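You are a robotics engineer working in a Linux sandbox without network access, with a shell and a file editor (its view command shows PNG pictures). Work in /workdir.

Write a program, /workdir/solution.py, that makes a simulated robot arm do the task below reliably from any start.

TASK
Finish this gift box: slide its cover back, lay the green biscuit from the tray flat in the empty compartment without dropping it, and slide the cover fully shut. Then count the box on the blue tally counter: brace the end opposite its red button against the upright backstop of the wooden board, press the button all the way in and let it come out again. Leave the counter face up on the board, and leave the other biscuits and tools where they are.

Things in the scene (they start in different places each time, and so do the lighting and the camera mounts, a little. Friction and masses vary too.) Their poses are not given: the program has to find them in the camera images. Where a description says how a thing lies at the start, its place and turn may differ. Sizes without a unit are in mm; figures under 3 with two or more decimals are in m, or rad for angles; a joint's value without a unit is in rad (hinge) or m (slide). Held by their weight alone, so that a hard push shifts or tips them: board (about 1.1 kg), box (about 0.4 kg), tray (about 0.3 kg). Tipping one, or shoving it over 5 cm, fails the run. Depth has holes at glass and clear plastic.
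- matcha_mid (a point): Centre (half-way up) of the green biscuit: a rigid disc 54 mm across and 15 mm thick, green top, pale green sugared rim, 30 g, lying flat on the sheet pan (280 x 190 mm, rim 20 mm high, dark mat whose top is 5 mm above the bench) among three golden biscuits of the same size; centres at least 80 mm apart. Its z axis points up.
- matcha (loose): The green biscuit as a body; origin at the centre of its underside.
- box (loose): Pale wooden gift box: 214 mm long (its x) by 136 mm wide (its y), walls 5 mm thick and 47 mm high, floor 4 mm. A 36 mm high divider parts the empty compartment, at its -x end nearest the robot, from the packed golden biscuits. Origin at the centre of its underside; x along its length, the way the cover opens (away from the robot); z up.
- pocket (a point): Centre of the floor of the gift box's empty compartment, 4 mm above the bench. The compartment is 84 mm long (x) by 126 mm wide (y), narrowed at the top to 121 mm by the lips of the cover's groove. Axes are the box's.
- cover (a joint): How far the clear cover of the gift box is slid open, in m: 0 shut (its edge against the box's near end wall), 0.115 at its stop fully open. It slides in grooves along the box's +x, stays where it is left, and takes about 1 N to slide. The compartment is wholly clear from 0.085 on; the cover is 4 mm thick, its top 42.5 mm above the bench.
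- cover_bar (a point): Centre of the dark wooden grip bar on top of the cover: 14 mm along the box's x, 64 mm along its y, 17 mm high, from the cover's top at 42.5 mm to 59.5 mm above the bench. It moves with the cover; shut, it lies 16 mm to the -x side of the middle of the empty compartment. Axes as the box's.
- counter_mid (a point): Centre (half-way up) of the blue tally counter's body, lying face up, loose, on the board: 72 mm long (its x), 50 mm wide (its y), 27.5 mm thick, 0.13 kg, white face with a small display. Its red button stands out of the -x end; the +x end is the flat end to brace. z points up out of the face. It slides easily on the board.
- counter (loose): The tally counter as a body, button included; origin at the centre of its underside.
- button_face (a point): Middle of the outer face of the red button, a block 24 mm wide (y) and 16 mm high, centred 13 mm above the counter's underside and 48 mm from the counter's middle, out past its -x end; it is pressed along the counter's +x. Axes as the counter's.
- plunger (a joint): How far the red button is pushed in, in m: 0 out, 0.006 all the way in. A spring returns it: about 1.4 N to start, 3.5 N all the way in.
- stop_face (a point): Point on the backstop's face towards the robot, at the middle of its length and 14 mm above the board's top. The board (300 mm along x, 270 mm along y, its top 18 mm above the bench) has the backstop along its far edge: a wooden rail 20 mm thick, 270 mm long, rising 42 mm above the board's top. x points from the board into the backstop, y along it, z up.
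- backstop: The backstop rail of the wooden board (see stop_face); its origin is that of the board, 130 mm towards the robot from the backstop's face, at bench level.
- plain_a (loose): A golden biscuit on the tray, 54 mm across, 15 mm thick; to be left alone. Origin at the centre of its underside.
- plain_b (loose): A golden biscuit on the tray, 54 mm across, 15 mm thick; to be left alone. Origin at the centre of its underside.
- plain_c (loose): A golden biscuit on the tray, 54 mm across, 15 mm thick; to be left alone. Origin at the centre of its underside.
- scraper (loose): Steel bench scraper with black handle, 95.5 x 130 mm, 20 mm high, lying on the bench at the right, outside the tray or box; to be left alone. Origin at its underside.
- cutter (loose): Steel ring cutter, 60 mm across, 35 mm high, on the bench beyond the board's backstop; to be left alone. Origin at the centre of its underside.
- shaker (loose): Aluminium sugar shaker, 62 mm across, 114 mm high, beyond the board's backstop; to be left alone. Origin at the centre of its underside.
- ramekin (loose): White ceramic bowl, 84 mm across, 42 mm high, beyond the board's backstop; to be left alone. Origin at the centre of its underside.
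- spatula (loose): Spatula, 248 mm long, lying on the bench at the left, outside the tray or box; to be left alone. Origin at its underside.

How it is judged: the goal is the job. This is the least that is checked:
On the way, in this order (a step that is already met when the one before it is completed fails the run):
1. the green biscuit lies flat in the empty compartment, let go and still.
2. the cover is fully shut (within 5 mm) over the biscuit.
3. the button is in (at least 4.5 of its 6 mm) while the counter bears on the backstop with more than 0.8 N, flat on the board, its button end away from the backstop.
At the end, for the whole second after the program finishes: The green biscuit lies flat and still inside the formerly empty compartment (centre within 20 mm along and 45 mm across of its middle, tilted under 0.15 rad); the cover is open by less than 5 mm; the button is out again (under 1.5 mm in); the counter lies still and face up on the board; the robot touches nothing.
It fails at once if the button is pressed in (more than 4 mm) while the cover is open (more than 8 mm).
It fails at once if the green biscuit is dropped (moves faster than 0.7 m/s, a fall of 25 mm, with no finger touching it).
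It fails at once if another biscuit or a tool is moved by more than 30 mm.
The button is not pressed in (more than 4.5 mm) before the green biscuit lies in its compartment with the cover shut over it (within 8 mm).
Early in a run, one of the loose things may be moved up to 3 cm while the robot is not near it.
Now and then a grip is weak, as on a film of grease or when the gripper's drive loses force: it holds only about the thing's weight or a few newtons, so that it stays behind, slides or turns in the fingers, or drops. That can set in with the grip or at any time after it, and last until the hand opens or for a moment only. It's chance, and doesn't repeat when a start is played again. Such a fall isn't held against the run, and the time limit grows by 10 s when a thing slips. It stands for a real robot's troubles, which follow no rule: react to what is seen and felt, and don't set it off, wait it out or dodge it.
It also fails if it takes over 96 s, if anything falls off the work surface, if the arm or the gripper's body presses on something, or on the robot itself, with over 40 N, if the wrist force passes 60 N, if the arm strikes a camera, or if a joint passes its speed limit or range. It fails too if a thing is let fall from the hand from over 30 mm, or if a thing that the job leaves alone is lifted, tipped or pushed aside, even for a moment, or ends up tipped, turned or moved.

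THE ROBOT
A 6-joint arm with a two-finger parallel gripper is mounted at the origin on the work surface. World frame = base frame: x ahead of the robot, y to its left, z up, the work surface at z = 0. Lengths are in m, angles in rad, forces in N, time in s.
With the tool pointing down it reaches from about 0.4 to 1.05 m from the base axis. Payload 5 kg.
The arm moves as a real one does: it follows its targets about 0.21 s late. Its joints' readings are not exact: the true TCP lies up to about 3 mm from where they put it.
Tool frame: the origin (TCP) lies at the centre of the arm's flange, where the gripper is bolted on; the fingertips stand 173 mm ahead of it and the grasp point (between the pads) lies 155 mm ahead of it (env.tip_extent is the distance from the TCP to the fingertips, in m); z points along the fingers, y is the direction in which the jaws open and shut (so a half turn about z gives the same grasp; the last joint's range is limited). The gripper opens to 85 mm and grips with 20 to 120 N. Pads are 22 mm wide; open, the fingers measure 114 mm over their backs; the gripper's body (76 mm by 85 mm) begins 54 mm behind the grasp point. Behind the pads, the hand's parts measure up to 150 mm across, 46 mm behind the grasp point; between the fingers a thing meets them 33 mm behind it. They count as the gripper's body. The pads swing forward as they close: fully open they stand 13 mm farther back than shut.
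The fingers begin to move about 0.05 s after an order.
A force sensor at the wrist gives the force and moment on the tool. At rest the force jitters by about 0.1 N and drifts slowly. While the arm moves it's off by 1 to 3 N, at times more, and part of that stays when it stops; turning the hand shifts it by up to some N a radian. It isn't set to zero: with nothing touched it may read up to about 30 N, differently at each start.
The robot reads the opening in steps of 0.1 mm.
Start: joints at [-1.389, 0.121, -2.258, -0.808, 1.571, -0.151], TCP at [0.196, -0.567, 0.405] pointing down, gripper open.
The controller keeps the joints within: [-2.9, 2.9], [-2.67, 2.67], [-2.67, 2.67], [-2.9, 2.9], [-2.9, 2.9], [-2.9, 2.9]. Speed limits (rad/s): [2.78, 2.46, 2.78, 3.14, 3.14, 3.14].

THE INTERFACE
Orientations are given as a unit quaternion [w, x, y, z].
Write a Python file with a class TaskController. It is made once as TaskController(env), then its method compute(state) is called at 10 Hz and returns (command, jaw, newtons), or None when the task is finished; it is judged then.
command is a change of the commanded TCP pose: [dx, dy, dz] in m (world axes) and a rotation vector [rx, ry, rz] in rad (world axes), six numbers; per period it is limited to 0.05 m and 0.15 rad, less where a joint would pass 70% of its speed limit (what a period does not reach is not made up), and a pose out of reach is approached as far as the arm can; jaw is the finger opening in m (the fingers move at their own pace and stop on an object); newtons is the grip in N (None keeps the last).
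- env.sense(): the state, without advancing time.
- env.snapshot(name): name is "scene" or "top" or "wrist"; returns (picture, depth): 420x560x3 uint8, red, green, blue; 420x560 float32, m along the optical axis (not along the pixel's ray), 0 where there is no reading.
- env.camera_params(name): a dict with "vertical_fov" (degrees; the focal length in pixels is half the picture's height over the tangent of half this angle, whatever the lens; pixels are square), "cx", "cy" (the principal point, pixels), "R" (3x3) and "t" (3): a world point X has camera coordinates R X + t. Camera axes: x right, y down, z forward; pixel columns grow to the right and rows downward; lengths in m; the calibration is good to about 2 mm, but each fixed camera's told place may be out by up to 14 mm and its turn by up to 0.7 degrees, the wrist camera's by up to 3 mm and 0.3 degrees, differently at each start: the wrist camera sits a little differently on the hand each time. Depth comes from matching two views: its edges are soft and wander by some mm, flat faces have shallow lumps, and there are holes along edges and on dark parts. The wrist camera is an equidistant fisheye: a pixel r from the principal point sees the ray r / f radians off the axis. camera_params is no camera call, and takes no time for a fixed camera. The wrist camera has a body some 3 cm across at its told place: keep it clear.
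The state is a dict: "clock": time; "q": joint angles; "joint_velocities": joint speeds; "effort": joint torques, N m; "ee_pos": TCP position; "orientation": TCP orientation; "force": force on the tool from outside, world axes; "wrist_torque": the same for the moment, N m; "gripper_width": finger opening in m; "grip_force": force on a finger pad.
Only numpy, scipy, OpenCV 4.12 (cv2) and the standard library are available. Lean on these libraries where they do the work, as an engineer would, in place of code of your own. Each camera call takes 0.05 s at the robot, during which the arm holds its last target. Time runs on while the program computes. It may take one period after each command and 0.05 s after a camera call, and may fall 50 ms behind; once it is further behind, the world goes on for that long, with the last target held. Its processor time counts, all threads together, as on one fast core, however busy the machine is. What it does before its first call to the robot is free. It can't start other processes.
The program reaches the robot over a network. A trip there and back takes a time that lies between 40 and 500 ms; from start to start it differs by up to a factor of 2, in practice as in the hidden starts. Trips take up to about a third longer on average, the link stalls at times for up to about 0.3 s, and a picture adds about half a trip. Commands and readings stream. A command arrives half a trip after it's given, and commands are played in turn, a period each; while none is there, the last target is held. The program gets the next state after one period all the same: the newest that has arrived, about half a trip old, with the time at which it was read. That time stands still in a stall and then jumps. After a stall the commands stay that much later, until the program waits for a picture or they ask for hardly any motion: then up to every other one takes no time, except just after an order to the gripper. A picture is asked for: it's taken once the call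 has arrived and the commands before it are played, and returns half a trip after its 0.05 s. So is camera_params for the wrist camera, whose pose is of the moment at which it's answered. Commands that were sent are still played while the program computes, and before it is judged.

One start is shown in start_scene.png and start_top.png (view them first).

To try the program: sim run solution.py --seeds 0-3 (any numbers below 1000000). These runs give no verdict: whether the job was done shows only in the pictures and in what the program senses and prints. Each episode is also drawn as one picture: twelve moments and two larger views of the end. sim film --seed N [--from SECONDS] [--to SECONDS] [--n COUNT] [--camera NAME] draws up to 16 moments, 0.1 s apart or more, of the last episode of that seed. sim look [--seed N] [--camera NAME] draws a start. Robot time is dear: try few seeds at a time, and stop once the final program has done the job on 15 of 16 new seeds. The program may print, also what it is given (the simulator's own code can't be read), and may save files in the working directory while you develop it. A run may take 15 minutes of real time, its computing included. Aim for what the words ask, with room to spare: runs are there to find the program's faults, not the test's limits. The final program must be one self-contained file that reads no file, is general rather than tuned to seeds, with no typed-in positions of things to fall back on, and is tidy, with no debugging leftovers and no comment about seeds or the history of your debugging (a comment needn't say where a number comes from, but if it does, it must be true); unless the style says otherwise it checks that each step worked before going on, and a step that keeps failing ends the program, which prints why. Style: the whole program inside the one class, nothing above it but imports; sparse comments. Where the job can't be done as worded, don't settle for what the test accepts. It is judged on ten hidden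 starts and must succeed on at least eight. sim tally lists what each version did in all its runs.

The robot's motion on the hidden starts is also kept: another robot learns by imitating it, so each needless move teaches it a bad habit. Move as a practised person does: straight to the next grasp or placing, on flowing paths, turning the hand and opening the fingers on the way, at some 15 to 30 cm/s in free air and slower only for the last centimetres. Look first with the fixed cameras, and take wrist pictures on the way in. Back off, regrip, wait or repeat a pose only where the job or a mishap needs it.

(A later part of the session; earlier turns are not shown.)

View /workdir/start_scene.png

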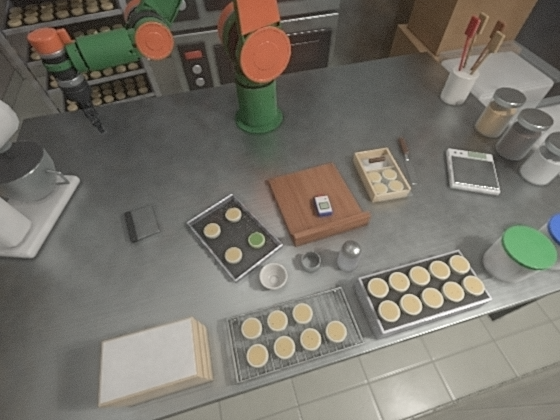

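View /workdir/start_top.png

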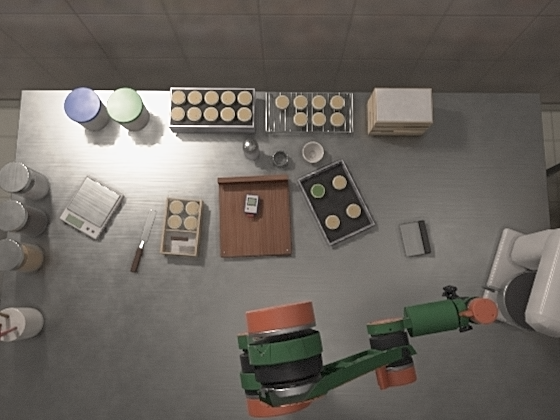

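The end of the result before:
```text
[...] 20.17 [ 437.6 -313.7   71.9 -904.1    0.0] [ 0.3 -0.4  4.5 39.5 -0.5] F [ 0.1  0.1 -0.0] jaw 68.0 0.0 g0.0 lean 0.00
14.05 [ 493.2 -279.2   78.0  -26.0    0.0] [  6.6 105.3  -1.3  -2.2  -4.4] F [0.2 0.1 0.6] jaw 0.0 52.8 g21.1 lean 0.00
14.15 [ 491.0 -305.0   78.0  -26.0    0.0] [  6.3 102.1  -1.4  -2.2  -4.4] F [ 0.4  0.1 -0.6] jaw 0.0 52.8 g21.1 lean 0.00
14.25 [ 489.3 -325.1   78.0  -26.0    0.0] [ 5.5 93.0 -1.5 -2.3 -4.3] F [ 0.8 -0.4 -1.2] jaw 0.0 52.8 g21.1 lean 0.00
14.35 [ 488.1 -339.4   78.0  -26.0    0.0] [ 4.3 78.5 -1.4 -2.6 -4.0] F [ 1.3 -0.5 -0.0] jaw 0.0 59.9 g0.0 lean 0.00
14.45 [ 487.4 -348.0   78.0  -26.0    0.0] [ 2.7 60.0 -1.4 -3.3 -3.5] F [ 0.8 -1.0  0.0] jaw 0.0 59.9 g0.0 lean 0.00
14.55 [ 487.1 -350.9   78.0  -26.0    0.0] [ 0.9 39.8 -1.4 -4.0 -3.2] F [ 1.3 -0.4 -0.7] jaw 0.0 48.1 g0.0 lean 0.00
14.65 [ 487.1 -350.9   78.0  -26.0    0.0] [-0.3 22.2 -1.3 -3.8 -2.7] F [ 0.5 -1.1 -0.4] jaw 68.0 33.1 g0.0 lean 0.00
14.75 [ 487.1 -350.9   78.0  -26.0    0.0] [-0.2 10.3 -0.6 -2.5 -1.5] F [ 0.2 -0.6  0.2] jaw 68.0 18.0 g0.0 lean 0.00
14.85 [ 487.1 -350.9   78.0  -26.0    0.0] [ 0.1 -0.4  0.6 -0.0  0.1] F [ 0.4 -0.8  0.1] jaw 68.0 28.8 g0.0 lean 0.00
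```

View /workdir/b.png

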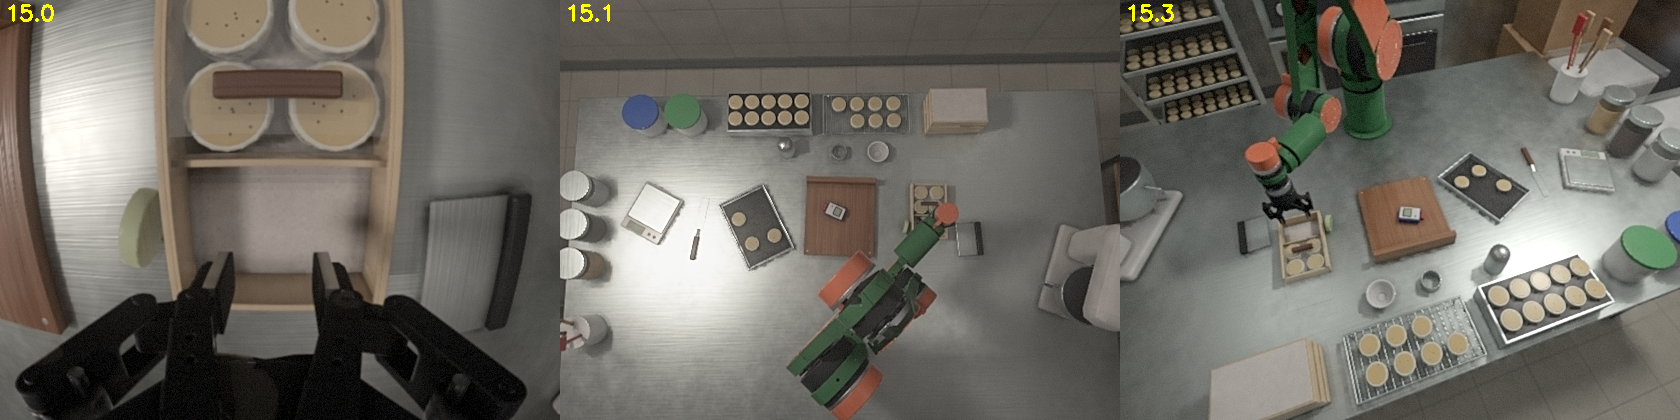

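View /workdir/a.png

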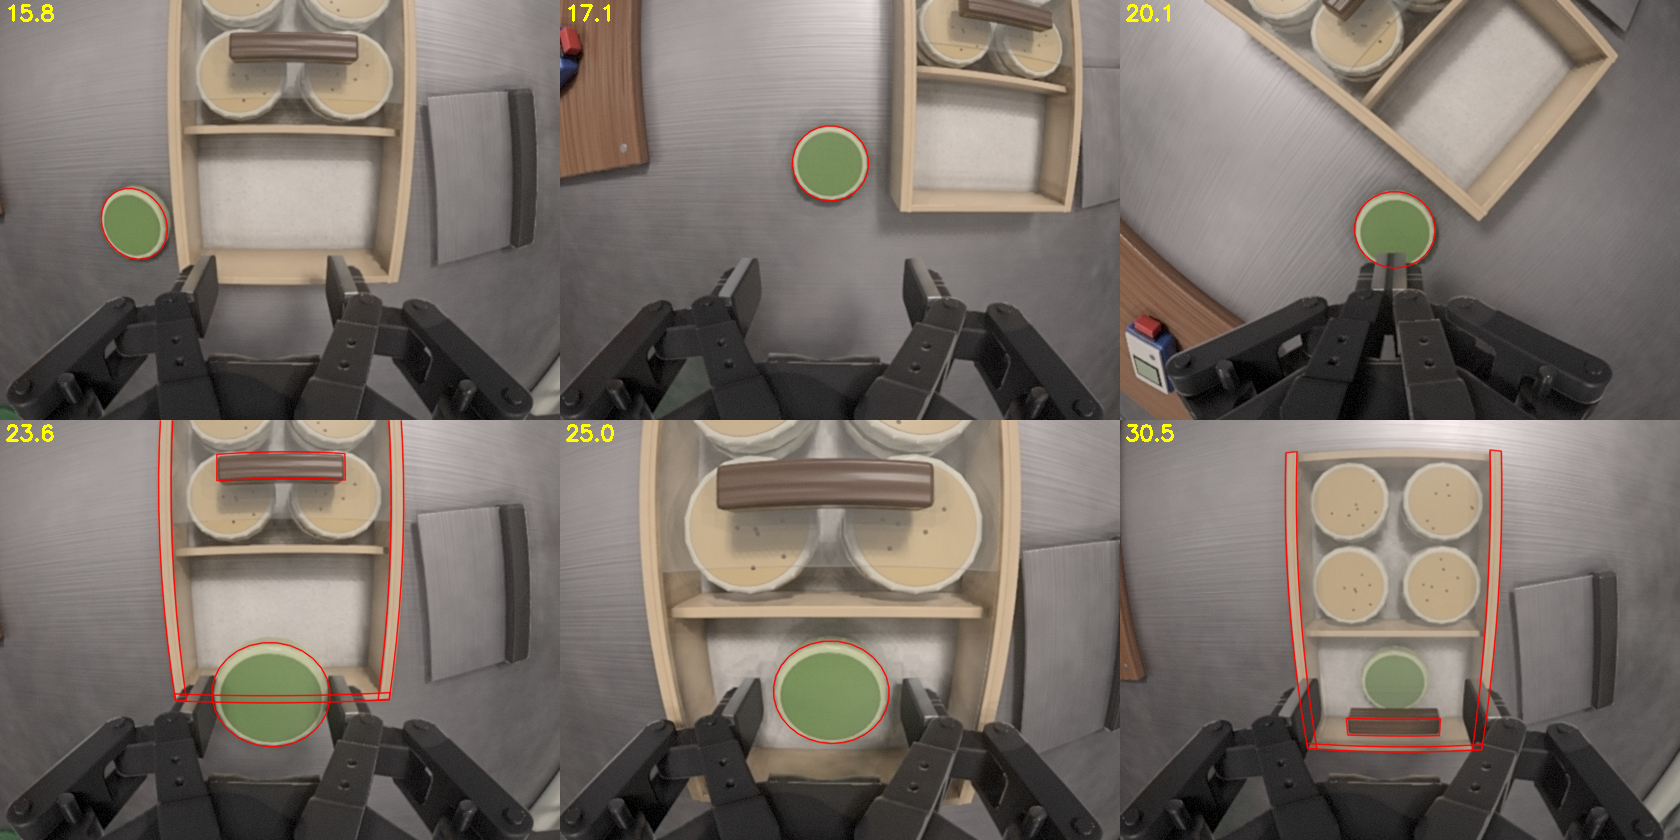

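```bash
cd /workdir && cat -n solution.py | sed -n 1,420p
```

```bash
cd /workdir && cat -n solution.py | sed -n '420,$p'; cat hook.py ed.py drop.py; sim tally
```

```text
     1	from types import SimpleNamespace
     2	
     3	import cv2
     4	import numpy as np
     5	from scipy.optimize import minimize
     6	from scipy.spatial.transform import Rotation
     7	
     8	
     9	class TaskController:
    10	    """Opens the gift box, packs the green biscuit, shuts the box and counts it.
    11	
    12	    A hand pose is (x, y, z, yaw, pitch) of the shut fingertips, pitch 0 pointing down;
    13	    near the base a lean is added for the elbow's sake. A thing's pose is (x, y, yaw).
    14	    Steps are generators of hand poses, one per period; a failed check raises RuntimeError.
    15	    """
    16	
    17	    PERIOD = 0.1
    18	    FAST, STEADY, SLOW = 0.30, 0.15, 0.05
    19	    ACCEL = 0.6
    20	    SCALE = np.array([1, 1, 1, 0.22, 0.22])  # metres of path per unit of each pose coordinate
    21	    WRIST_RANGE = 2.84
    22	    INNER_REACH = 0.466  # from here outwards the hand can point straight down
    23	    GRIP = 20.0
    24	    HOME_FORCE = 3.8  # more than the button's spring gives
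    25	    TRIES = 5
    26	
    27	    PAD_HALF = 0.011
    28	    PUSH_JAW = 0.046
    29	    SLANT = 0.40
    30	    OPEN_JAW = 0.068
    31	    CARRY_Z = 0.078
    32	
    33	    POCKET_X, FLOOR_Z = -0.060, 0.004
    34	    BAR_SHUT_X, BAR_HALF, BAR_Z = -0.076, 0.007, 0.0595
    35	    BISCUIT_RADIUS, BISCUIT_THICK = 0.027, 0.015
    36	    STOP_X, BOARD_Z = 0.130, 0.018
    37	    COUNTER_HALF, COUNTER_WIDE, COUNTER_Z = 0.036, 0.050, 0.0455
    38	    BUTTON_X, BUTTON_Z, STROKE = -0.048, 0.039, 0.006
    39	
    40	    # Top faces in each thing's own frame: (height, [(x0, x1, y0, y1), ...]).
    41	    BOX = [(0.047, [(-0.107, 0.107, -0.068, -0.0605), (-0.107, 0.107, 0.0605, 0.068),
    42	                    (-0.107, -0.102, -0.068, 0.068)])]
    43	    BAR = [(BAR_Z, [(-0.007, 0.007, -0.032, 0.032)])]
    44	    BOARD = [(0.018, [(-0.150, 0.150, -0.135, 0.135)]), (0.060, [(0.130, 0.150, -0.135, 0.135)])]
    45	    COUNTER = [(0.047, [(-0.0345, 0.0345, -0.0235, 0.0235)])]
    46	    BUTTON = [(BUTTON_Z, [(-0.048, -0.036, -0.012, 0.012)])]
    47	
    48	    def __init__(self, env):
    49	        cv2.setNumThreads(1)
    50	        self.env = env
    51	        self.state = env.sense()
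    52	        self.target = self.hand()
    53	        self.attitude = self.upright(self.target[3])
    54	        self.jaw = self.state["gripper_width"]
    55	        self.cameras = {}
    56	        self.box = self.board = self.counter = self.biscuit = None
    57	        self.opening = self.slant = 0.0
    58	        self.job = self.run()
    59	
    60	    def compute(self, state):
    61	        self.state = state
    62	        pose = next(self.job, None)
    63	        if pose is None:
    64	            return None
    65	        attitude = self.attitude_at(pose)
    66	        shift = (pose - self.target)[:3] - (attitude - self.attitude)[:, 2] * self.env.tip_extent
    67	        turn = Rotation.from_matrix(attitude @ self.attitude.T).as_rotvec()
    68	        self.target, self.attitude = pose, attitude
    69	        return [*shift, *turn], self.jaw, self.GRIP
    70	
    71	    # ---- The job ----
    72	
    73	    def run(self):
    74	        for step in (self.survey, self.open_cover, self.pack_biscuit, self.shut_cover,
    75	                     self.count_box, self.check_counter):
    76	            for attempt in range(self.TRIES):
    77	                try:
    78	                    yield from step(attempt > 0)
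    79	                    break
    80	                except RuntimeError as trouble:
    81	                    print(f"{step.__name__}: {trouble}")
    82	                    yield from self.move(self.rise(self.CARRY_Z), guarded=False)
    83	            else:
    84	                print(f"Stopping: {step.__name__} failed {self.TRIES} times.")
    85	                return
    86	        print("Done.")
    87	
    88	    def survey(self, again):
    89	        if again:
    90	            yield self.target
    91	        top = self.picture("top")
    92	        self.box = self.spot_box(top)
    93	        place = self.spot_biscuit(top)
    94	        self.biscuit = (*place, self.clearest_yaw(self.off_mat(top, place), self.box[2]))
    95	        self.board, self.counter = self.spot_board_and_counter(top)
    96	        self.calibrate_wrist()
    97	
    98	    def open_cover(self, again):
    99	        self.jaw, self.slant = self.PUSH_JAW, -self.SLANT
   100	        yield from self.travel(self.at_bar(self.opening - 0.018, 0.070))
   101	        self.see_box((yield from self.look()), 0.07)
   102	        behind = self.relative(self.at_bar(self.opening, 0.066)[[0, 1, 3]], self.target)[0]
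   103	        run_in = self.at_bar(self.opening + np.clip(behind, -0.028, -0.018), 0.066)
   104	        yield from self.slide_cover(0.105, again, (run_in, 0.08, 0.01))
   105	        if self.opening < 0.086:
   106	            raise RuntimeError(f"the cover is open by only {self.opening * 1000:.0f} mm")
   107	
   108	    def shut_cover(self, again):
   109	        if again:
   110	            self.see_box((yield from self.look()), 0.09)
   111	        # Near the base the elbow may have no room for the full slant.
   112	        for self.slant in np.linspace(self.SLANT, 0.01, 5):
   113	            if not any(self.lean(self.at_bar(*spot)) for spot in ((-0.006, 0.050), (0.012, 0.058), (0.03, 0.066))):
   114	                break
   115	        run_in = self.at_bar(self.opening + 0.028, 0.072)
   116	        yield from self.slide_cover(-0.004, again or self.slant < 0.25,
   117	                                    self.rise(0.074), (run_in, self.FAST, 0.008))
   118	        if self.opening > 0.003:
   119	            raise RuntimeError(f"the cover is still open by {self.opening * 1000:.0f} mm")
   120	
   121	    def slide_cover(self, goal, gently, *approach):
   122	        """Glides into the bar and pushes it on, sinking all the way; then lifts off and looks."""
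   123	        way, speed = -np.sign(self.slant), 0.03 if gently else 0.06
   124	        first = self.opening + way * min(0.02, abs(goal - self.opening) / 2)
   125	        yield from self.move(*approach, (self.at_bar(self.opening - way * 0.009, 0.055), 0.06, 0.01),
   126	                             (self.at_bar(first, 0.0505), min(speed, 0.04), 0.01),
   127	                             (self.at_bar(goal, 0.047), speed, 0), jaw=self.PUSH_JAW)
   128	        yield from self.arrive(0.008)
   129	        off = self.at_bar(goal - way * (0.034 if way < 0 else 0.012), 0.066)
   130	        yield from self.move((off, self.STEADY, 0.012),
   131	                             (self.outside(self.over(off[[0, 1, 3]], 0, 0.105)), self.FAST, 0), jaw=self.OPEN_JAW)
   132	        self.see_box((yield from self.look()), 0.06)
   133	
   134	    def at_bar(self, opening, z):
   135	        x = self.BAR_SHUT_X + opening + np.sign(self.slant) * self.BAR_HALF
   136	        return self.against(self.over(self.box, x, self.BAR_Z), z, self.PUSH_JAW)
   137	
   138	    def pack_biscuit(self, again):
   139	        if not self.holds(2 * self.BISCUIT_RADIUS):
   140	            view, disc = yield from (self.trace_biscuit() if again else self.approach_biscuit())
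   141	            if self.is_packed(disc):
   142	                return
   143	            yaw = self.clearest_yaw(self.obstacles(view, disc), view.hand[3], disc.normal)
   144	            z = disc.centre[2] - 0.003 - self.pad_lift(2 * self.BISCUIT_RADIUS)
   145	            yield from self.pick((*disc.centre[:2], yaw), z)
   146	        yield from self.place_biscuit()
   147	
   148	    def approach_biscuit(self):
   149	        yield from self.travel(self.outside(self.over(self.biscuit, -0.04, 0.10)))
   150	        view = yield from self.look()
   151	        return view, self.see_biscuit(view)
   152	
   153	    def trace_biscuit(self):
   154	        """After a mishap, finds where the biscuit has got to."""
   155	        self.jaw = self.OPEN_JAW
   156	        view = yield from self.look()
   157	        try:
   158	            disc = self.see_biscuit(view)
   159	            place = disc.centre[:2]
   160	            if self.is_packed(disc) or (np.hypot(*(place - view.hand[:2])) < 0.02 and disc.lowest < 0.02):
   161	                return view, disc
   162	        except RuntimeError:
   163	            try:
   164	                place = self.spot_biscuit(self.picture("top"))
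   165	            except RuntimeError:
   166	                place = self.spot_biscuit(self.picture("scene"))
   167	        self.biscuit = (*place, self.target[3])
   168	        return (yield from self.approach_biscuit())
   169	
   170	    def place_biscuit(self):
   171	        held = 2 * self.BISCUIT_RADIUS
   172	        yield from self.travel(self.over(self.box, self.POCKET_X, self.CARRY_Z), holding=held)
   173	        view = yield from self.look(holding=held)
   174	        bar_x = self.BAR_SHUT_X + self.opening
   175	        bar = [(self.BAR_Z, [(bar_x - self.BAR_HALF, bar_x + self.BAR_HALF, -0.032, 0.032)])]
   176	        self.box = self.match(view, self.BOX + bar, self.box, 0.045, 0.1, "box")
   177	        disc = self.see_biscuit(view, reddest=0.05)
   178	        hang = view.hand[2] - disc.lowest
   179	        ahead = self.relative(view.hand[[0, 1, 3]], disc.centre)[0]
   180	        x, z = self.POCKET_X - ahead, self.FLOOR_Z + 0.001 + hang
   181	        yield from self.move((self.over(self.box, x, self.CARRY_Z - 0.012), self.STEADY, 0.008),
   182	                             (self.over(self.box, x, z + 0.010), self.STEADY, 0),
   183	                             (self.over(self.box, x, z), self.SLOW, 0), holding=held)
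   184	        yield from self.release(0.066)
   185	        if not self.is_packed(self.see_biscuit((yield from self.look()), reddest=0.05)):
   186	            raise RuntimeError("the biscuit does not lie flat in the compartment")
   187	
   188	    def count_box(self, again):
   189	        yaw = self.wrist_yaw(self.counter)
   190	        yield from self.travel(self.outside(self.over((*self.counter[:2], yaw), -0.025, 0.125)), jaw=self.OPEN_JAW)
   191	        view = yield from self.look()
   192	        self.board = self.match(view, self.BOARD, self.board, 0.05, 0.05, "board")
   193	        self.see_counter(view, 0.12 if again else 0.06, np.pi / 2)
   194	        yield from self.brace_counter()
   195	        yield from self.press_button()
   196	
   197	    def brace_counter(self):
   198	        # Beyond the wrist's range the grasp is askew; the jaw opening then tells how much so it stays.
   199	        yaw = self.wrist_yaw(self.counter)
   200	        skew = self.wrap(self.counter[2] - yaw)
   201	        skews = np.linspace(0, skew, 30)
   202	        widths = self.COUNTER_WIDE / np.cos(skews) + 2 * self.PAD_HALF * np.tan(abs(skews))
   203	        self.jaw = widths[-1] + 0.014
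   204	        grasp = (*self.counter[:2], yaw)
   205	        z = self.BOARD_Z + 0.007 - self.pad_lift(self.COUNTER_WIDE)
   206	        yield from self.pick(grasp, z)
   207	        pitch = np.arcsin(self.attitude[2, 0])
   208	
   209	        # The turn ends far enough from the backstop for the button to swing past it.
   210	        clear = self.STOP_X - 0.060
   211	        x, y = self.relative(self.board, grasp)
   212	        side = np.clip(y, -0.02, 0.02)
   213	        lifted = self.over(self.board, min(x, clear), z + 0.009 + 0.03 * self.lean(self.target), y)
   214	        lifted[3] = yaw
   215	        turned = self.over(self.board, clear, z + 0.009, side, pitch)
   216	        self.counter = self.over(self.board, self.STOP_X - self.COUNTER_HALF - 0.003, 0, side)[[0, 1, 3]]
   217	        down = self.over(self.counter, 0, z + 0.0045, pitch=pitch)
   218	        try:
   219	            if abs(skew) > 0.02:
   220	                yield from self.move((lifted, 0.10, 0))
   221	                yield from self.until(lambda: self.state["gripper_width"] < widths[-1] + 0.002,
   222	                                      "the fingers do not close")
   223	                yield from self.hold(1)
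   224	                still = np.interp(self.state["gripper_width"] + 0.0004, widths, skews)
   225	                turned[3] = down[3] = self.board[2] - still
   226	            yield from self.move((lifted, 0.10, 0.006), (turned, self.FAST, 0.012), (down, 0.07, 0),
   227	                                 holding=self.COUNTER_WIDE)
   228	        except RuntimeError:
   229	            self.jaw, self.counter = self.OPEN_JAW, self.hand()[[0, 1, 3]]
   230	            yield from self.hold(3)
   231	            raise
   232	        yield from self.release(self.state["gripper_width"] + 0.014)
   233	
   234	    def press_button(self):
   235	        self.slant = -self.SLANT
   236	        yield from self.move((self.at_button(-0.009, 0.030), self.FAST, 0))
   237	        self.jaw = 0.0
   238	        yield from self.until(lambda: self.state["gripper_width"] < 0.02, "the fingers do not shut")
   239	        gap, skew = self.see_bracing((yield from self.look()))
   240	        if gap > 0.015 or abs(skew) > 0.12:
   241	            raise RuntimeError("the counter does not lie square before the backstop")
   242	
   243	        # A level push seats the counter against the backstop; only then do the pads sink.
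   244	        free = self.state["force"]
   245	        self.counter = self.over(self.counter, gap, 0)[[0, 1, 3]] - [0, 0, skew]
   246	        legs, depth, z = [(self.at_button(0.002, 0.0325), 0.04, 0.002)], self.STROKE + 0.0025, 0.030
   247	        for _ in range(4):
   248	            yield from self.move(*legs, (self.at_button(depth, z), 0.02, 0))
   249	            yield from self.arrive(0.003)
   250	            readings = [self.state["force"]]
   251	            for _ in range(2):
   252	                yield self.target
   253	                readings.append(self.state["force"])
   254	            home = np.median((free - readings)[:, :2] @ self.heading(self.counter[2])) > self.HOME_FORCE
   255	            if home:
   256	                break
   257	            legs, depth, z = [], depth + 0.002, z - 0.001
   258	        yield from self.move((self.at_button(-0.003, z + 0.003), self.SLOW, 0.006),
   259	                             (self.outside(self.over(self.counter, -0.08, self.CARRY_Z)), self.FAST, 0))
   260	        if not home:
   261	            raise RuntimeError("the button does not go all the way in")
   262	
   263	    def at_button(self, depth, z):
   264	        return self.against(self.over(self.counter, self.BUTTON_X + depth, self.BUTTON_Z), z, 0.0)
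   265	
   266	    def check_counter(self, again):
   267	        view = yield from self.look()
   268	        self.see_counter(view, 0.02, 0.2)
   269	        button = self.match(view, self.BUTTON, self.counter, 0.006, 0, "button")
   270	        if self.relative(self.counter, button)[0] > self.STROKE / 2:
   271	            raise RuntimeError("the button has not come out again")
   272	
   273	    # ---- Seeing ----
   274	
   275	    def picture(self, name):
   276	        rgb, depth = self.env.snapshot(name)
   277	        self.state = self.env.sense()
   278	        if name not in self.cameras:
   279	            self.cameras[name] = self.camera(name, depth.shape)
   280	        view = SimpleNamespace(**vars(self.cameras[name]), hand=self.hand())
   281	        if view.fisheye:
   282	            tool = self.tool_rotation()
   283	            view.axes, view.origin = tool @ view.axes, self.state["ee_pos"] + tool @ view.origin
   284	        view.depth = cv2.medianBlur(depth, 3)
   285	        light = np.log(cv2.blur(rgb, (3, 3)).astype(np.float32) + 4)
   286	        view.red, view.yellow = light[..., 0] - light[..., 1], light[..., 1] - light[..., 2]
   287	        view.light, view.points = light[..., 1], self.cloud(view)
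   288	        return view if view.fisheye and not view.calibrated else self.level(view)
   289	
   290	    def camera(self, name, shape):
   291	        told = self.env.camera_params(name)
   292	        focal = shape[0] / 2 / np.tan(np.radians(told["vertical_fov"]) / 2)
   293	        centre = np.array([told["cx"], told["cy"]])
   294	        flat = (np.indices(shape)[::-1].transpose(1, 2, 0) - centre) / focal
   295	        axes, origin = told["R"].T, -told["t"] @ told["R"]
   296	        if name == "wrist":
   297	            angle = np.linalg.norm(flat, axis=2, keepdims=True) + 1e-9
   298	            flat *= np.tan(angle) / angle
   299	            tool = self.tool_rotation()
   300	            axes, origin = tool.T @ axes, (origin - self.state["ee_pos"]) @ tool
   301	        rays = np.dstack([flat, np.ones(shape)]).astype(np.float32)
   302	        return SimpleNamespace(focal=focal, centre=centre, rays=rays, axes=axes, origin=origin,
   303	                               fisheye=name == "wrist", calibrated=False)
   304	
   305	    @staticmethod
   306	    def cloud(view):
   307	        points = cv2.transform(view.rays * view.depth[..., None], np.c_[view.axes, view.origin])
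   308	        points[view.depth == 0] = np.nan
   309	        return points
   310	
   311	    def level(self, view):
   312	        """Uses the bench to take out the depth's scale error, the colour cast and a fixed camera's tilt."""
   313	        sample = view.points[::6, ::6].reshape(-1, 3)
   314	        terms = np.c_[sample[:, :2] - view.origin[:2], np.ones(len(sample))]
   315	        bench = abs(sample[:, 2]) < (0.011 if view.fisheye else 0.05)
   316	        if bench.sum() < 30:
   317	            return view
   318	        if view.fisheye:
   319	            bench &= sample[:, 2] < np.percentile(sample[bench, 2], 15) + 0.003
   320	            plane = [0, 0, np.median(sample[bench, 2])]
   321	        else:
   322	            plane = [0, 0, np.median(sample[bench, 2])]
   323	            for band in (0.03, 0.015, 0.008):
   324	                bench = abs(sample[:, 2] - terms @ plane) < band
   325	                plane = np.linalg.lstsq(terms[bench], sample[bench, 2], rcond=None)[0]
   326	            view.axes = Rotation.from_rotvec([-plane[1], plane[0], 0]).as_matrix() @ view.axes
   327	        for colour in (view.red, view.yellow):
   328	            colour -= np.median(colour[::6, ::6].ravel()[bench])
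   329	        view.depth = view.depth * np.float32(view.origin[2] / (view.origin[2] - plane[2]))
   330	        view.points = self.cloud(view)
   331	        return view
   332	
   333	    def calibrate_wrist(self):
   334	        """Finds how the wrist camera sits on the hand from the open pads' inner and side faces."""
   335	        view = self.picture("wrist")
   336	        x, y, z = ((view.points[view.depth > 0] - self.state["ee_pos"]) @ self.tool_rotation()).T
   337	        half = self.state["gripper_width"] / 2
   338	        above_tip = self.env.tip_extent - self.pad_lift(2 * half) - z
   339	        pads = (above_tip > 0.010) & (above_tip < 0.030)
   340	        shift = np.zeros(3)
   341	        for sign in (-1, 1):
   342	            inner = pads & (abs(x) < 0.005) & (abs(sign * y - half) < 0.006)
   343	            face = np.median(np.append(sign * y[inner], half))
   344	            edge = pads & (x > 0.004) & (abs(sign * y - face - 0.0035) < 0.0015)
   345	            if min(inner.sum(), edge.sum()) < 10:
   346	                raise RuntimeError("the wrist camera does not see the pads")
   347	            shift += [(self.PAD_HALF - np.median(x[edge])) / 2, -sign * face / 2, 0]
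   348	        self.cameras["wrist"].origin += shift
   349	        self.cameras["wrist"].calibrated = True
   350	
   351	    @staticmethod
   352	    def on_plane(view, mask, z):
   353	        rays = view.rays[mask] @ view.axes.T
   354	        return (view.origin + rays * ((z - view.origin[2]) / rays[:, 2:]))[:, :2].astype(np.float32)
   355	
   356	    @staticmethod
   357	    def blobs(mask, least):
   358	        count, labels, stats, _ = cv2.connectedComponentsWithStats(mask.astype(np.uint8), connectivity=4)
   359	        return [labels == i for i in range(1, count) if stats[i, cv2.CC_STAT_AREA] >= least]
   360	
   361	    def outline(self, view, mask, z):
   362	        """The enclosing rectangle: its pose, x along the long side, and its size."""
   363	        centre, size, angle = cv2.minAreaRect(self.on_plane(view, mask, z))
   364	        yaw = self.wrap(np.radians(angle) + (size[1] > size[0]) * np.pi / 2, np.pi)
   365	        return np.array([*centre, yaw]), np.array([max(size), min(size)])
   366	
   367	    def best_outline(self, view, mask, z, size, name):
   368	        found = [(*self.outline(view, blob, z), blob) for blob in self.blobs(mask, 60)]
   369	        found = [f for f in found if abs(f[1] - size).max() < 0.03 and 0.4 < np.hypot(*f[0][:2]) < 1.0]
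   370	        if not found:
   371	            raise RuntimeError(f"cannot find the {name}")
   372	        pose, _, blob = min(found, key=lambda f: abs(f[1] - size).sum())
   373	        return pose, blob
   374	
   375	    def spot_box(self, top):
   376	        """The clear cover shows as a box-sized hole in the depth."""
   377	        hole = cv2.morphologyEx(np.uint8(top.depth == 0), cv2.MORPH_OPEN, np.ones((3, 3)))
   378	        cover, _ = self.best_outline(top, hole, 0.0425, (0.207, 0.121), "box")
   379	        return self.over(cover, -0.008, 0)[[0, 1, 3]]
   380	
   381	    def spot_biscuit(self, view):
   382	        green = (view.red < -0.08) & (view.yellow > 0.12) & (view.points[..., 2] < 0.09)
   383	        found = []
   384	        for blob in self.blobs(green, 20):
   385	            pose, size = self.outline(view, blob, np.median(view.points[blob, 2]))
   386	            if 0.02 < size[1] and size[0] < 0.07 and 0.4 < np.hypot(*pose[:2]) < 1.0:
   387	                found.append((view.red[blob].sum(), tuple(pose[:2])))
   388	        if not found:
   389	            raise RuntimeError("cannot find the green biscuit")
   390	        return np.array(min(found)[1])
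   391	
   392	    def spot_board_and_counter(self, top):
   393	        brown = (top.red > 0.12) & ~(top.points[..., 2] > 0.09)
   394	        board, wood = self.best_outline(top, brown, 0.025, (0.300, 0.270), "board")
   395	        board[2] = self.wrap(board[2], np.pi / 2)
   396	        inside = np.zeros(wood.shape, np.uint8)
   397	        cv2.fillConvexPoly(inside, cv2.convexHull(cv2.findNonZero(np.uint8(wood))), 1)
   398	        face = (cv2.erode(inside, np.ones((5, 5))) > 0) & ~wood
   399	        counter, _ = self.best_outline(top, face, self.COUNTER_Z, (0.068, 0.046), "counter")
   400	        return board, self.button_to_rear(top, counter)
   401	
   402	    def button_to_rear(self, view, counter):
   403	        """Turns the pose round if its front end shows redder than its rear end and the board."""
   404	        red = self.from_above(view, view.red, counter, 0.036, (0.048, 0.048))
   405	        ends = np.maximum(red[40:57], np.percentile(red, 70))
   406	        return counter + [0, 0, np.pi * (ends[:, -10:].mean() > ends[:, :10].mean() + 0.002)]
   407	
   408	    def from_above(self, view, image, pose, z, half):
   409	        """The image laid on the level plane z round a pose, 1 mm a pixel: columns along x, rows along y."""
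   410	        nx, ny = np.round(np.multiply(half, 1000)).astype(int)
   411	        grid = np.dstack(np.meshgrid(np.arange(-nx, nx + 1), np.arange(-ny, ny + 1))).astype(np.float32)
   412	        c, s = self.heading(pose[2]) / 1000
   413	        place = np.c_[[c, s, 0], [-s, c, 0], [*pose[:2], z] - view.origin]
   414	        x, y, depth = cv2.split(cv2.transform(grid, view.axes.T @ place))
   415	        radius = np.hypot(x, y) + 1e-9
   416	        scale = float(view.focal) * (np.arctan2(radius, depth) / radius if view.fisheye else 1 / depth)
   417	        return cv2.remap(image, x * scale + float(view.centre[0]), y * scale + float(view.centre[1]),
   418	                         cv2.INTER_LINEAR)
   419	
   420	    @staticmethod
```

```text
   420	    @staticmethod
   421	    def evidence(view, z):
   422	        """Per pixel: 1 where the ray ends at height z, -1 where it passes on, 0 where that is hidden."""
   423	        height = view.points[..., 2]
   424	        votes = np.nan_to_num(np.clip((height - z + 0.005) / 0.0015, -1, 1))
   425	        votes[cv2.morphologyEx(np.uint8(view.depth == 0), cv2.MORPH_OPEN, np.ones((9, 9))) > 0] = -1
   426	        votes[cv2.morphologyEx(np.uint8(height > z + 0.005), cv2.MORPH_CLOSE, np.ones((15, 15))) > 0] = 0
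   427	        return votes
   428	
   429	    def match(self, view, model, guess, reach, turn, name):
   430	        """The pose within reach and turn of the guess at which the model's top faces fit the depth."""
   431	        half = np.abs([r for _, rects in model for r in rects]).max(0)[[0, 2]] + 0.006
   432	        nx, ny = np.round(half * 1000).astype(int)
   433	        x, y = np.meshgrid(np.arange(-nx, nx + 1) / 1000, np.arange(-ny, ny + 1) / 1000)
   434	        spare = reach + min(turn, 0.5) * half.max()
   435	        layers = []
   436	        for z, rects in model:
   437	            inside = np.max([np.minimum(np.minimum(x - x0, x1 - x), np.minimum(y - y0, y1 - y))
   438	                             for x0, x1, y0, y1 in rects], 0)
   439	            weight = np.interp(inside, [-0.006, -0.004, -0.001, 0.001, 0.007, 0.009], [0, -0.3, -0.3, 1, 1, 0.2])
   440	            seen = self.from_above(view, self.evidence(view, z), guess, z - 0.0025, half + spare)
   441	            layers.append((np.float32(weight), cv2.GaussianBlur(seen, (0, 0), 1.0)))
   442	
   443	        def window(seen, dx, dy, angle, margin=0, step=2):
   444	            c, s = self.heading(angle)
   445	            axes, corner = np.array([[c, -s], [s, c]]), np.array([nx, ny]) + margin
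   446	            start = (np.array(seen.shape[::-1]) - 1) / 2 + [dx, dy] - axes @ corner
   447	            return cv2.warpAffine(seen, np.c_[axes * step, start], tuple(2 * corner // step + 1),
   448	                                  flags=cv2.INTER_LINEAR | cv2.WARP_INVERSE_MAP)
   449	
   450	        margin = 3 * int(reach * 1000 / 3)
   451	        offsets = np.arange(-margin, margin + 1, 3)
   452	        pull = 0.02 * np.hypot(*np.meshgrid(offsets, offsets))
   453	        options = []
   454	        for angle in np.linspace(-turn, turn, 2 * int(np.ceil(turn * half.max() / 0.006)) + 1):
   455	            scores = sum(cv2.matchTemplate(window(seen, 0, 0, angle, margin, 3), weight[::3, ::3], cv2.TM_CCORR)
   456	                         for weight, seen in layers) - pull
   457	            _, score, _, (i, j) = cv2.minMaxLoc(scores)
   458	            options.append((score, *self.over((0, 0, angle), offsets[i], 0, offsets[j])[[0, 1, 3]]))
   459	        start = np.array(max(options)[1:])
   460	        fit = minimize(lambda p: -sum((weight[::2, ::2] * window(seen, *p)).sum() for weight, seen in layers),
   461	                       start, method="Nelder-Mead",
   462	                       options={"initial_simplex": np.vstack([start, start + np.diag([1.5, 1.5, 0.015])]),
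   463	                                "xatol": 0.1, "fatol": 0.1, "maxfev": 70})
   464	        faces = np.concatenate([window(seen, *fit.x)[weight[::2, ::2] > 0.9] for weight, seen in layers])
   465	        if abs(faces).mean() < 0.12 or faces.sum() < 0.5 * abs(faces).sum():
   466	            raise RuntimeError(f"the wrist camera does not see the {name}")
   467	        return self.over(guess, fit.x[0] / 1000, 0, fit.x[1] / 1000)[[0, 1, 3]] + [0, 0, fit.x[2]]
   468	
   469	    def see_box(self, view, reach):
   470	        self.box = self.match(view, self.BOX, self.box, reach, 0.1, "box")
   471	        midway = self.over(self.box, self.BAR_SHUT_X + 0.055, 0)[[0, 1, 3]]
   472	        bar = self.match(view, self.BAR, midway, 0.065, 0, "cover's bar")
   473	        self.opening = self.relative(self.box, bar)[0] - self.BAR_SHUT_X
   474	
   475	    def see_counter(self, view, reach, turn):
   476	        pose = self.match(view, self.COUNTER, self.counter, reach, turn, "counter")
   477	        self.counter = self.button_to_rear(view, pose) if turn > 1 else pose
   478	
   479	    def see_bracing(self, view):
   480	        """The counter's gap to the backstop and its angle to it."""
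   481	        self.see_counter(view, 0.02, 0.3)
   482	        self.board = self.match(view, self.BOARD, self.board, 0.012, 0.03, "board")
   483	        gap = self.STOP_X - self.COUNTER_HALF - self.relative(self.board, self.counter)[0]
   484	        return gap, self.wrap(self.counter[2] - self.board[2])
   485	
   486	    def see_biscuit(self, view, reddest=-0.03):
   487	        """The greenest flat, round face; glare can wash out most of its colour."""
   488	        x, y, z = cv2.split(np.nan_to_num(view.points))
   489	        rough = cv2.morphologyEx(cv2.medianBlur(z, 3), cv2.MORPH_GRADIENT, np.ones((5, 5)))
   490	        flat = (rough < 0.001 + 4 * view.depth / view.focal) & (z > 0.011) & (z < 0.11)
   491	        faces = self.blobs(flat & (view.red < 0.05) & (np.hypot(x, y) > 0.3), 500)
   492	        for red, i in sorted((np.median(view.red[face]), i) for i, face in enumerate(faces)):
   493	            if red > reddest:
   494	                break
   495	            points = top = view.points[faces[i]].astype(float)
   496	            for _ in range(3):
   497	                mean = top.mean(0)
   498	                axes = np.linalg.eigh(np.cov(top.T))[1]
   499	                off = abs((top - mean) @ axes[:, 0])
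   500	                top = top[off < max(0.001, 2 * np.median(off))]
   501	            normal = axes[:, 0] * np.sign(axes[2, 0])
   502	            rim = cv2.convexHull(np.float32((points - mean)[abs((points - mean) @ normal) < 0.002] @ axes[:, 1:] * 1000))
   503	            middle, radius = cv2.minEnclosingCircle(rim)
   504	            if 20 < radius < 31 and cv2.contourArea(rim) > 1000:
   505	                centre = mean + axes[:, 1:] @ middle / 1000 - normal * self.BISCUIT_THICK / 2
   506	                tilt = np.arccos(normal[2])
   507	                lowest = centre[2] - self.BISCUIT_THICK / 2 * normal[2] - self.BISCUIT_RADIUS * np.sin(tilt)
   508	                return SimpleNamespace(centre=centre, normal=normal, tilt=tilt, lowest=lowest)
   509	        raise RuntimeError("the wrist camera does not see the green biscuit")
   510	
   511	    def is_packed(self, disc):
   512	        x, y = self.relative(self.box, disc.centre)
   513	        return (abs(x - self.POCKET_X) < 0.018 and abs(y) < 0.04 and disc.tilt < 0.1
   514	                and disc.lowest < self.FLOOR_Z + 0.005)
   515	
   516	    def off_mat(self, top, place):
   517	        """Rough obstacles round the biscuit: whatever is brighter than the tray's dark mat."""
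   518	        light = self.from_above(top, top.light, (*place, 0), 0.02, (0.07, 0.07))
   519	        y, x = (np.indices(light.shape) - 70) / 1000
   520	        around = np.hypot(x, y) > self.BISCUIT_RADIUS + 0.010
   521	        bright = around & (light > np.percentile(light[around], 20) + 0.4)
   522	        return np.c_[x[bright], y[bright], np.zeros(bright.sum())][::3]
   523	
   524	    def obstacles(self, view, disc):
   525	        """Points round the biscuit that stand higher than the fingertips will, from its centre."""
   526	        points = view.points[::2, ::2].reshape(-1, 3) - disc.centre
   527	        radius = np.hypot(*points[:, :2].T)
   528	        return points[(radius > self.BISCUIT_RADIUS + 0.007) & (radius < 0.09) & (points[:, 2] > -0.002)
   529	                      & (points[:, 2] < view.hand[2] - disc.centre[2] - 0.005)]
   530	
   531	    def clearest_yaw(self, points, preferred, normal=(0, 0, 1)):
   532	        """The least turn that brings the open fingers down clear, and level on a tilted biscuit."""
   533	        outer = self.OPEN_JAW / 2 + np.where(points[:, 2] > 0.036, 0.033, 0.0145)
   534	
   535	        def cost(yaw):
   536	            c, s = self.heading(yaw)
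   537	            along, across = abs(points[:, :2] @ [c, s]), abs(points[:, :2] @ [-s, c])
   538	            room = np.hypot(np.maximum(along - self.PAD_HALF, 0), np.maximum(across - outer, 0))
   539	            tight = max(0, 0.006 - np.sort(np.append(room, [1] * 4))[3])
   540	            return 500 * tight + abs(yaw - preferred) + 10 * abs(np.dot(normal, [-s, c, 0]))
   541	
   542	        return min(self.wrap(preferred + np.radians(np.arange(-90, 91, 5)) - self.box[2], np.pi) + self.box[2],
   543	                   key=cost)
   544	
   545	    # ---- Geometry ----
   546	
   547	    @staticmethod
   548	    def wrap(angle, period=2 * np.pi):
   549	        return (angle + period / 2) % period - period / 2
   550	
   551	    @staticmethod
   552	    def heading(yaw):
   553	        return np.array([np.cos(yaw), np.sin(yaw)])
   554	
   555	    def over(self, pose, x, z, y=0.0, pitch=0.0):
   556	        """The hand pose at (x, y) of a thing's frame and height z, turned as the thing is."""
   557	        c, s = self.heading(pose[2])
   558	        return np.array([pose[0] + c * x - s * y, pose[1] + s * x + c * y, z, pose[2], pitch])
   559	
   560	    def against(self, edge, z, jaw):
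   561	        """The pose at which the slanting pads' sides touch a top edge, their lowest corner at z.
   562	
   563	        The box and the board slide about as easily as the cover and the button do;
   564	        slanting pads that sink as they push also press them onto the bench.
   565	        """
   566	        side = -np.sign(self.slant) * self.PAD_HALF
   567	        pose = self.over(edge[[0, 1, 3]], -side, z, pitch=self.slant)
   568	        along = np.append(self.heading(edge[3]), 0)
   569	        for _ in range(2):
   570	            tool = self.attitude_at(pose)
   571	            dip = abs(tool[2]) @ [self.PAD_HALF, jaw / 2 + 0.004, -self.pad_lift(jaw)]
   572	            pose[2] = min(z, edge[2]) + dip
   573	            pose[:3] += along * (tool[:, 0] @ (edge - pose)[:3] - side) / (tool[:, 0] @ along)
   574	        pose[2] = z + dip
   575	        return pose
   576	
   577	    def outside(self, pose):
   578	        stretch = max(1, self.INNER_REACH / np.hypot(*pose[:2]))
   579	        return pose * [stretch, stretch, 1, 1, 1]
   580	
   581	    def relative(self, pose, point):
   582	        c, s = self.heading(pose[2])
   583	        return np.array([[c, s], [-s, c]]) @ np.subtract(point[:2], pose[:2])
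   584	
   585	    @staticmethod
   586	    def pad_lift(jaw):
   587	        """How far the pads stand back from their shut position; they swing on an arc."""
   588	        return np.sqrt(0.0575 ** 2 - 0.0055 ** 2) - np.sqrt(0.0575 ** 2 - (jaw / 2 - 0.0055) ** 2)
   589	
   590	    def tool_rotation(self):
   591	        return Rotation.from_quat(np.roll(self.state["orientation"], -1)).as_matrix()
   592	
   593	    def hand(self):
   594	        tool, q = self.tool_rotation(), self.state["q"]
   595	        yaw = q[0] - q[5] + self.wrap(np.arctan2(tool[1, 0], tool[0, 0]) - q[0] + q[5])
   596	        return np.append(self.state["ee_pos"] + tool[:, 2] * self.env.tip_extent, [yaw, np.arcsin(tool[2, 0])])
   597	
   598	    def wrist_yaw(self, pose):
   599	        """The hand's yaw nearest the thing's that the last joint can reach there."""
   600	        base = np.arctan2(pose[1], pose[0]) - np.arcsin(0.09 / np.hypot(*pose[:2]))
   601	        return base + np.clip(self.wrap(pose[2] - base), -self.WRIST_RANGE, self.WRIST_RANGE)
   602	
   603	    @staticmethod
   604	    def upright(yaw):
   605	        c, s = np.cos(yaw), np.sin(yaw)
   606	        return np.array([[c, s, 0], [s, -c, 0], [0, 0, -1]])
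   607	
   608	    def joints(self, pose, attitude):
   609	        """The first four joint angles for a fingertip position and tool attitude."""
   610	        tool = attitude[:, 2]
   611	        x, y, z = pose[:3] - tool * (self.env.tip_extent + 0.0581)
   612	        base = np.arctan2(y, x) - np.arcsin(0.09 / np.hypot(x, y))
   613	        link = np.arctan2(tool[:2] @ self.heading(base), tool[2]) % (2 * np.pi) - np.pi / 2
   614	        out = self.heading(base) @ [x, y] - 0.2575 * np.sin(link)
   615	        up = z - 0.3491 - 0.2575 * np.cos(link)
   616	        fold = np.arccos(np.hypot(out, up) / 0.8289)
   617	        shoulder = np.arctan2(out, up) - fold
   618	        return np.array([base, shoulder, -2 * fold, link - shoulder - 2 * fold])
   619	
   620	    def leaning(self, pose, lean):
   621	        axis = np.array([-pose[1], pose[0], 0]) / np.hypot(*pose[:2])
   622	        return cv2.Rodrigues(axis * lean)[0] @ self.upright(pose[3]) @ cv2.Rodrigues(np.array([0, pose[4], 0]))[0]
   623	
   624	    def lean(self, pose):
   625	        """How far the tool must lean outwards to keep the elbow off its limit."""
   626	        for lean in np.arange(0, 0.4, 0.002):
   627	            if self.joints(pose, self.leaning(pose, lean))[2] > -2.66:
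   628	                break
   629	        return lean
   630	
   631	    def attitude_at(self, pose):
   632	        return self.leaning(pose, self.lean(pose))
   633	
   634	    # ---- Moving ----
   635	
   636	    def rise(self, z):
   637	        pose = self.target.copy()
   638	        pose[2] = max(z, pose[2])
   639	        return pose, self.STEADY, 0.015
   640	
   641	    def travel(self, goal, **options):
   642	        """Up, then across, bowed out just enough to pass the base."""
   643	        lift = self.rise(self.CARRY_Z)
   644	        t = np.linspace(0, 1, 9)[1:, None]
   645	        line = lift[0] + t * (goal - lift[0])
   646	        outward = np.append(line[3, :2] / np.hypot(*line[3, :2]), [0, 0, 0])
   647	        least = min(self.INNER_REACH, np.hypot(*goal[:2]), np.hypot(*self.target[:2])) - 0.002
   648	        for bow in np.arange(0, 0.4, 0.005):
   649	            way = line + 4 * t * (1 - t) * bow * outward
   650	            if np.hypot(*way[:-1, :2].T).min() > least:
   651	                break
   652	        yield from self.move(lift, *[(pose, self.FAST, 0.1) for pose in way], **options)
   653	
   654	    def move(self, *legs, jaw=None, holding=None, guarded=True):
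   655	        """Follows legs of (pose, speed, corner radius); a new jaw opening is set once the hand is high."""
   656	        force = self.state["force"]
   657	        for pose in self.timed_path(legs):
   658	            if jaw is not None and pose[2] > self.CARRY_Z - 0.01:
   659	                self.jaw = jaw
   660	            yield from self.in_parts(pose)
   661	            self.check_hold(holding)
   662	            if guarded and np.linalg.norm(self.state["force"] - force) > 35:
   663	                raise RuntimeError("the hand met something")
   664	
   665	    def in_parts(self, pose):
   666	        """Splits a step that the controller would cut short."""
   667	        attitude = self.attitude_at(pose)
   668	        swing = abs(self.joints(pose, attitude) - self.joints(self.target, self.attitude))
   669	        turn = Rotation.from_matrix(attitude @ self.attitude.T).magnitude()
   670	        parts = np.ceil(max(*(swing / [0.18, 0.16, 0.18, 0.20]), turn / 0.143, 1))
   671	        return np.linspace(self.target, pose, int(parts) + 1)[1:]
   672	
   673	    def timed_path(self, legs):
   674	        corners = [self.target * self.SCALE] + [pose * self.SCALE for pose, _, _ in legs]
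   675	        nodes, limits = [corners[0]], [0.0]
   676	        for i, (_, speed, blend) in enumerate(legs, 1):
   677	            corner = corners[i]
   678	            back, on = nodes[-1] - corner, corners[min(i + 1, len(legs))] - corner
   679	            n_back, n_on = np.linalg.norm(back), np.linalg.norm(on)
   680	            if n_back < 1e-4:
   681	                continue
   682	            r = min(blend, 0.99 * n_back, 0.5 * n_on)
   683	            enter = corner + back * r / n_back
   684	            piece = list(np.linspace(nodes[-1], enter, int((n_back - r) / 0.001) + 3)[1:])
   685	            if r > 0:
   686	                t = np.linspace(0, 1, int(r / 0.0005) + 3)[1:, None]
   687	                piece += list(corner + (1 - t) ** 2 * (enter - corner) + t ** 2 * on * r / n_on)
   688	            nodes += piece
   689	            limits += [speed] * len(piece)
   690	        if len(nodes) == 1:
   691	            return []
   692	        nodes, v = np.array(nodes), np.array(limits)
   693	        steps = np.diff(nodes, axis=0)
   694	        ds = np.linalg.norm(steps, axis=1)
   695	        bend = np.linalg.norm(np.diff(steps / ds[:, None], axis=0), axis=1) / (ds[1:] + ds[:-1]) * 2
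   696	        v[1:-1] = np.minimum(v[1:-1], np.sqrt(2 * self.ACCEL / (bend + 1e-6)))
   697	        v[-1] = 0
   698	        gain = 2 * self.ACCEL * np.append(0, np.cumsum(ds))
   699	        v2 = gain + np.minimum.accumulate(v ** 2 - gain)
   700	        v = np.sqrt(np.maximum(np.minimum.accumulate((v2 + gain)[::-1])[::-1] - gain, 0))
   701	        times = np.append(0, np.cumsum(2 * ds / (v[:-1] + v[1:])))
   702	        ticks = np.linspace(0, times[-1], int(np.ceil(times[-1] / self.PERIOD)) + 1)[1:]
   703	        return np.stack([np.interp(ticks, times, column) for column in nodes.T], 1) / self.SCALE
   704	
   705	    def hold(self, periods):
   706	        for _ in range(periods):
   707	            yield self.target
   708	
   709	    def until(self, condition, trouble):
   710	        for _ in range(25):
   711	            if condition():
   712	                return
   713	            yield self.target
   714	        raise RuntimeError(trouble)
   715	
   716	    def arrive(self, within):
   717	        def error():
   718	            turn = Rotation.from_matrix(self.tool_rotation() @ self.attitude.T).magnitude()
   719	            return np.hypot(np.linalg.norm((self.hand() - self.target)[:3]), turn * self.SCALE[3])
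   720	
   721	        yield from self.until(lambda: error() < within, "the arm does not reach its target")
   722	
   723	    def look(self, holding=None):
   724	        yield from self.arrive(0.008)
   725	        view = self.picture("wrist")
   726	        self.check_hold(holding)
   727	        return view
   728	
   729	    def pick(self, grasp, z):
   730	        yield from self.move((self.over(grasp, 0, z + 0.05), self.FAST, 0.025),
   731	                             (self.over(grasp, 0, z + 0.012), self.STEADY, 0),
   732	                             (self.over(grasp, 0, z), self.SLOW, 0))
   733	        yield from self.arrive(0.008)
   734	        self.jaw = 0.0
   735	        yield from self.hold(2)
   736	
   737	    def holds(self, width):
   738	        return self.jaw == 0 and self.state["gripper_width"] > width - 0.008
   739	
   740	    def check_hold(self, width):
   741	        if width and not self.holds(width):
   742	            raise RuntimeError("it slipped from the fingers")
   743	
   744	    def release(self, jaw):
   745	        yield from self.arrive(0.005)
   746	        self.jaw = jaw
   747	        yield from self.hold(2)

import pickle, time, os
_T = TaskController
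class TaskController(_T):
    def __init__(s, env):
        s.log=[]; s.pics=[]; s.ev=[]
        snap=env.snapshot
        class E:
            def __getattr__(_, n): return getattr(env, n)
            def snapshot(_, n):
                r=snap(n); s.raw=r; return r
        super().__init__(E())
    def picture(s,name):
        v=super().picture(name)
        s.pics.append(dict(name=name,rgb=s.raw[0],depth=s.raw[1],st=s.state,origin=v.origin,axes=v.axes,focal=v.focal,centre=v.centre,fisheye=v.fisheye,cam={k:x for k,x in vars(s.cameras[name]).items() if k!='rays'},fits=[],target=s.target,prior=(s.box,s.board,s.counter,s.biscuit)))
        return v
    def match(s,view,model,guess,reach,turn,name):
        p=super().match(view,model,guess,reach,turn,name); s.pics[-1]['fits'].append((name,model,p)); return p
    def say(s,*a): print('%.1f'%s.state['clock'],*a)
    def see_box(s,v,r):
        super().see_box(v,r); s.say('box',(s.box*1000).round(1),'open %.1f'%(s.opening*1000))
    def see_biscuit(s,v,**k):
        d=super().see_biscuit(v,**k); s.pics[-1]['fits'].append(('disc',None,d)); s.say('disc',(d.centre*1000).round(1),'tilt %.3f low %.1f'%(d.tilt,d.lowest*1000),'inbox',(s.relative(s.box,d.centre)*1000).round(1),'hand z %.1f'%(v.hand[2]*1000)); return d
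    def see_counter(s,v,r,t):
        super().see_counter(v,r,t); s.say('counter',(s.counter*1000).round(1),'board',(s.board*1000).round(1),'inhand',(s.relative(v.hand[[0,1,3]],s.counter)*1000).round(1),'F',s.state['force'].round(1))
    def see_bracing(s,v):
        g=super().see_bracing(v); s.say('  gap %.1f skew %.3f'%(g[0]*1000,g[1])); return g
    def compute(s,st):
        try: r=super().compute(st)
        except Exception:
            import traceback; print(traceback.format_exc()); r=None
        s.log.append((st,s.target,s.hand(),s.jaw,s.attitude))
        if r is None:
            f='/workdir/data/r_%d.pkl'%(time.time()*1000); print(f)
            pickle.dump((s.log,s.pics),open(f,'wb'))
        return r
    def clearest_yaw(s,*a):
        y=super().clearest_yaw(*a); s.say('yaw %.2f'%y); return y
    def at_button(s,d,z):
        if d==0.002: s.f0=s.state['force']; s.i0=len(s.log)
        if d==-0.003:
            h=s.heading(s.counter[2]); F=np.array([((s.f0-l[0]['force'])[:2]@h,(l[0]['force']-s.f0)[2]) for l in s.log[s.i0:]])
            s.say('press',[tuple(map(float,f.round(1))) for f in F if f[0]>1],'bearing>=%.1f'%(F[:,0]-.3*(F[:,1]+1.3)).max())
        return super().at_button(d,z)
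s=open('solution.py').read()
def rep(a,b):
    global s
    assert s.count(a)==1,(s.count(a),a)
    s=s.replace(a,b)
def between(a,b,new):
    global s
    i=s.index(a);j=s.index(b,i)
    s=s[:i]+new+s[j:]

_c=TaskController.compute
def cc(s,st):
    r=_c(s,st)
    if r is not None and s.jaw==0 and abs(st['gripper_width']-.053)<.003 and s.target[2]>.07 and not hasattr(s,'dropped'):
        s.n=getattr(s,'n',0)+1
        frac=(s.box[0]*1e4)%1
        if abs(s.target[1]-(s.biscuit[1]+(s.box[1]-s.biscuit[1])*(.15+.8*frac)))<.02: s.dropped=2; s.say('DROP',s.target)
    if getattr(s,'dropped',0)>0 and r is not None:
        s.dropped-=1; return r[0],.06,r[2]
    return r
TaskController.compute=cc
version 1, probe.py: 6 runs, on seeds 0-5; peak wrist force 0 N, highest fall 0 mm, largest shift of a thing to be left alone 0 mm
version 2, base.py: 4 runs, on seeds 0-3; peak wrist force 1 N, highest fall 0 mm, largest shift of a thing to be left alone 0 mm
version 3, probe.py: 18 runs, on seeds 6-23; peak wrist force 0 N, highest fall 0 mm, largest shift of a thing to be left alone 0 mm
version 4, dev.py: 2 runs, on seeds 0-1; peak wrist force 44 N, highest fall 1 mm, largest shift of a thing to be left alone 0 mm
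version 5, dev.py: 2 runs, on seeds 0-1; peak wrist force 12 N, highest fall 0 mm, largest shift of a thing to be left alone 0 mm
version 6, dev.py: 2 runs, on seeds 0-1; peak wrist force 19 N, highest fall 34 mm, largest shift of a thing to be left alone 0 mm
version 7, dev.py: 3 runs, on seeds 0-2; peak wrist force 43 N, highest fall 4 mm, largest shift of a thing to be left alone 0 mm
version 8, dev.py: 4 runs, on seeds 3-6; peak wrist force 30 N, highest fall 1 mm, largest shift of a thing to be left alone 0 mm
version 9, dev.py: 6 runs, on seeds 7-12; peak wrist force 24 N, highest fall 1 mm, largest shift of a thing to be left alone 0 mm
version 10, dev.py: 3 runs, on seeds 0-1,11; peak wrist force 18 N, highest fall 1 mm, largest shift of a thing to be left alone 0 mm
version 11, dev2.py: 2 runs, on seeds 13-14; peak wrist force 19 N, highest fall 48 mm, largest shift of a thing to be left alone 0 mm
The program as it stands hasn't run.
```

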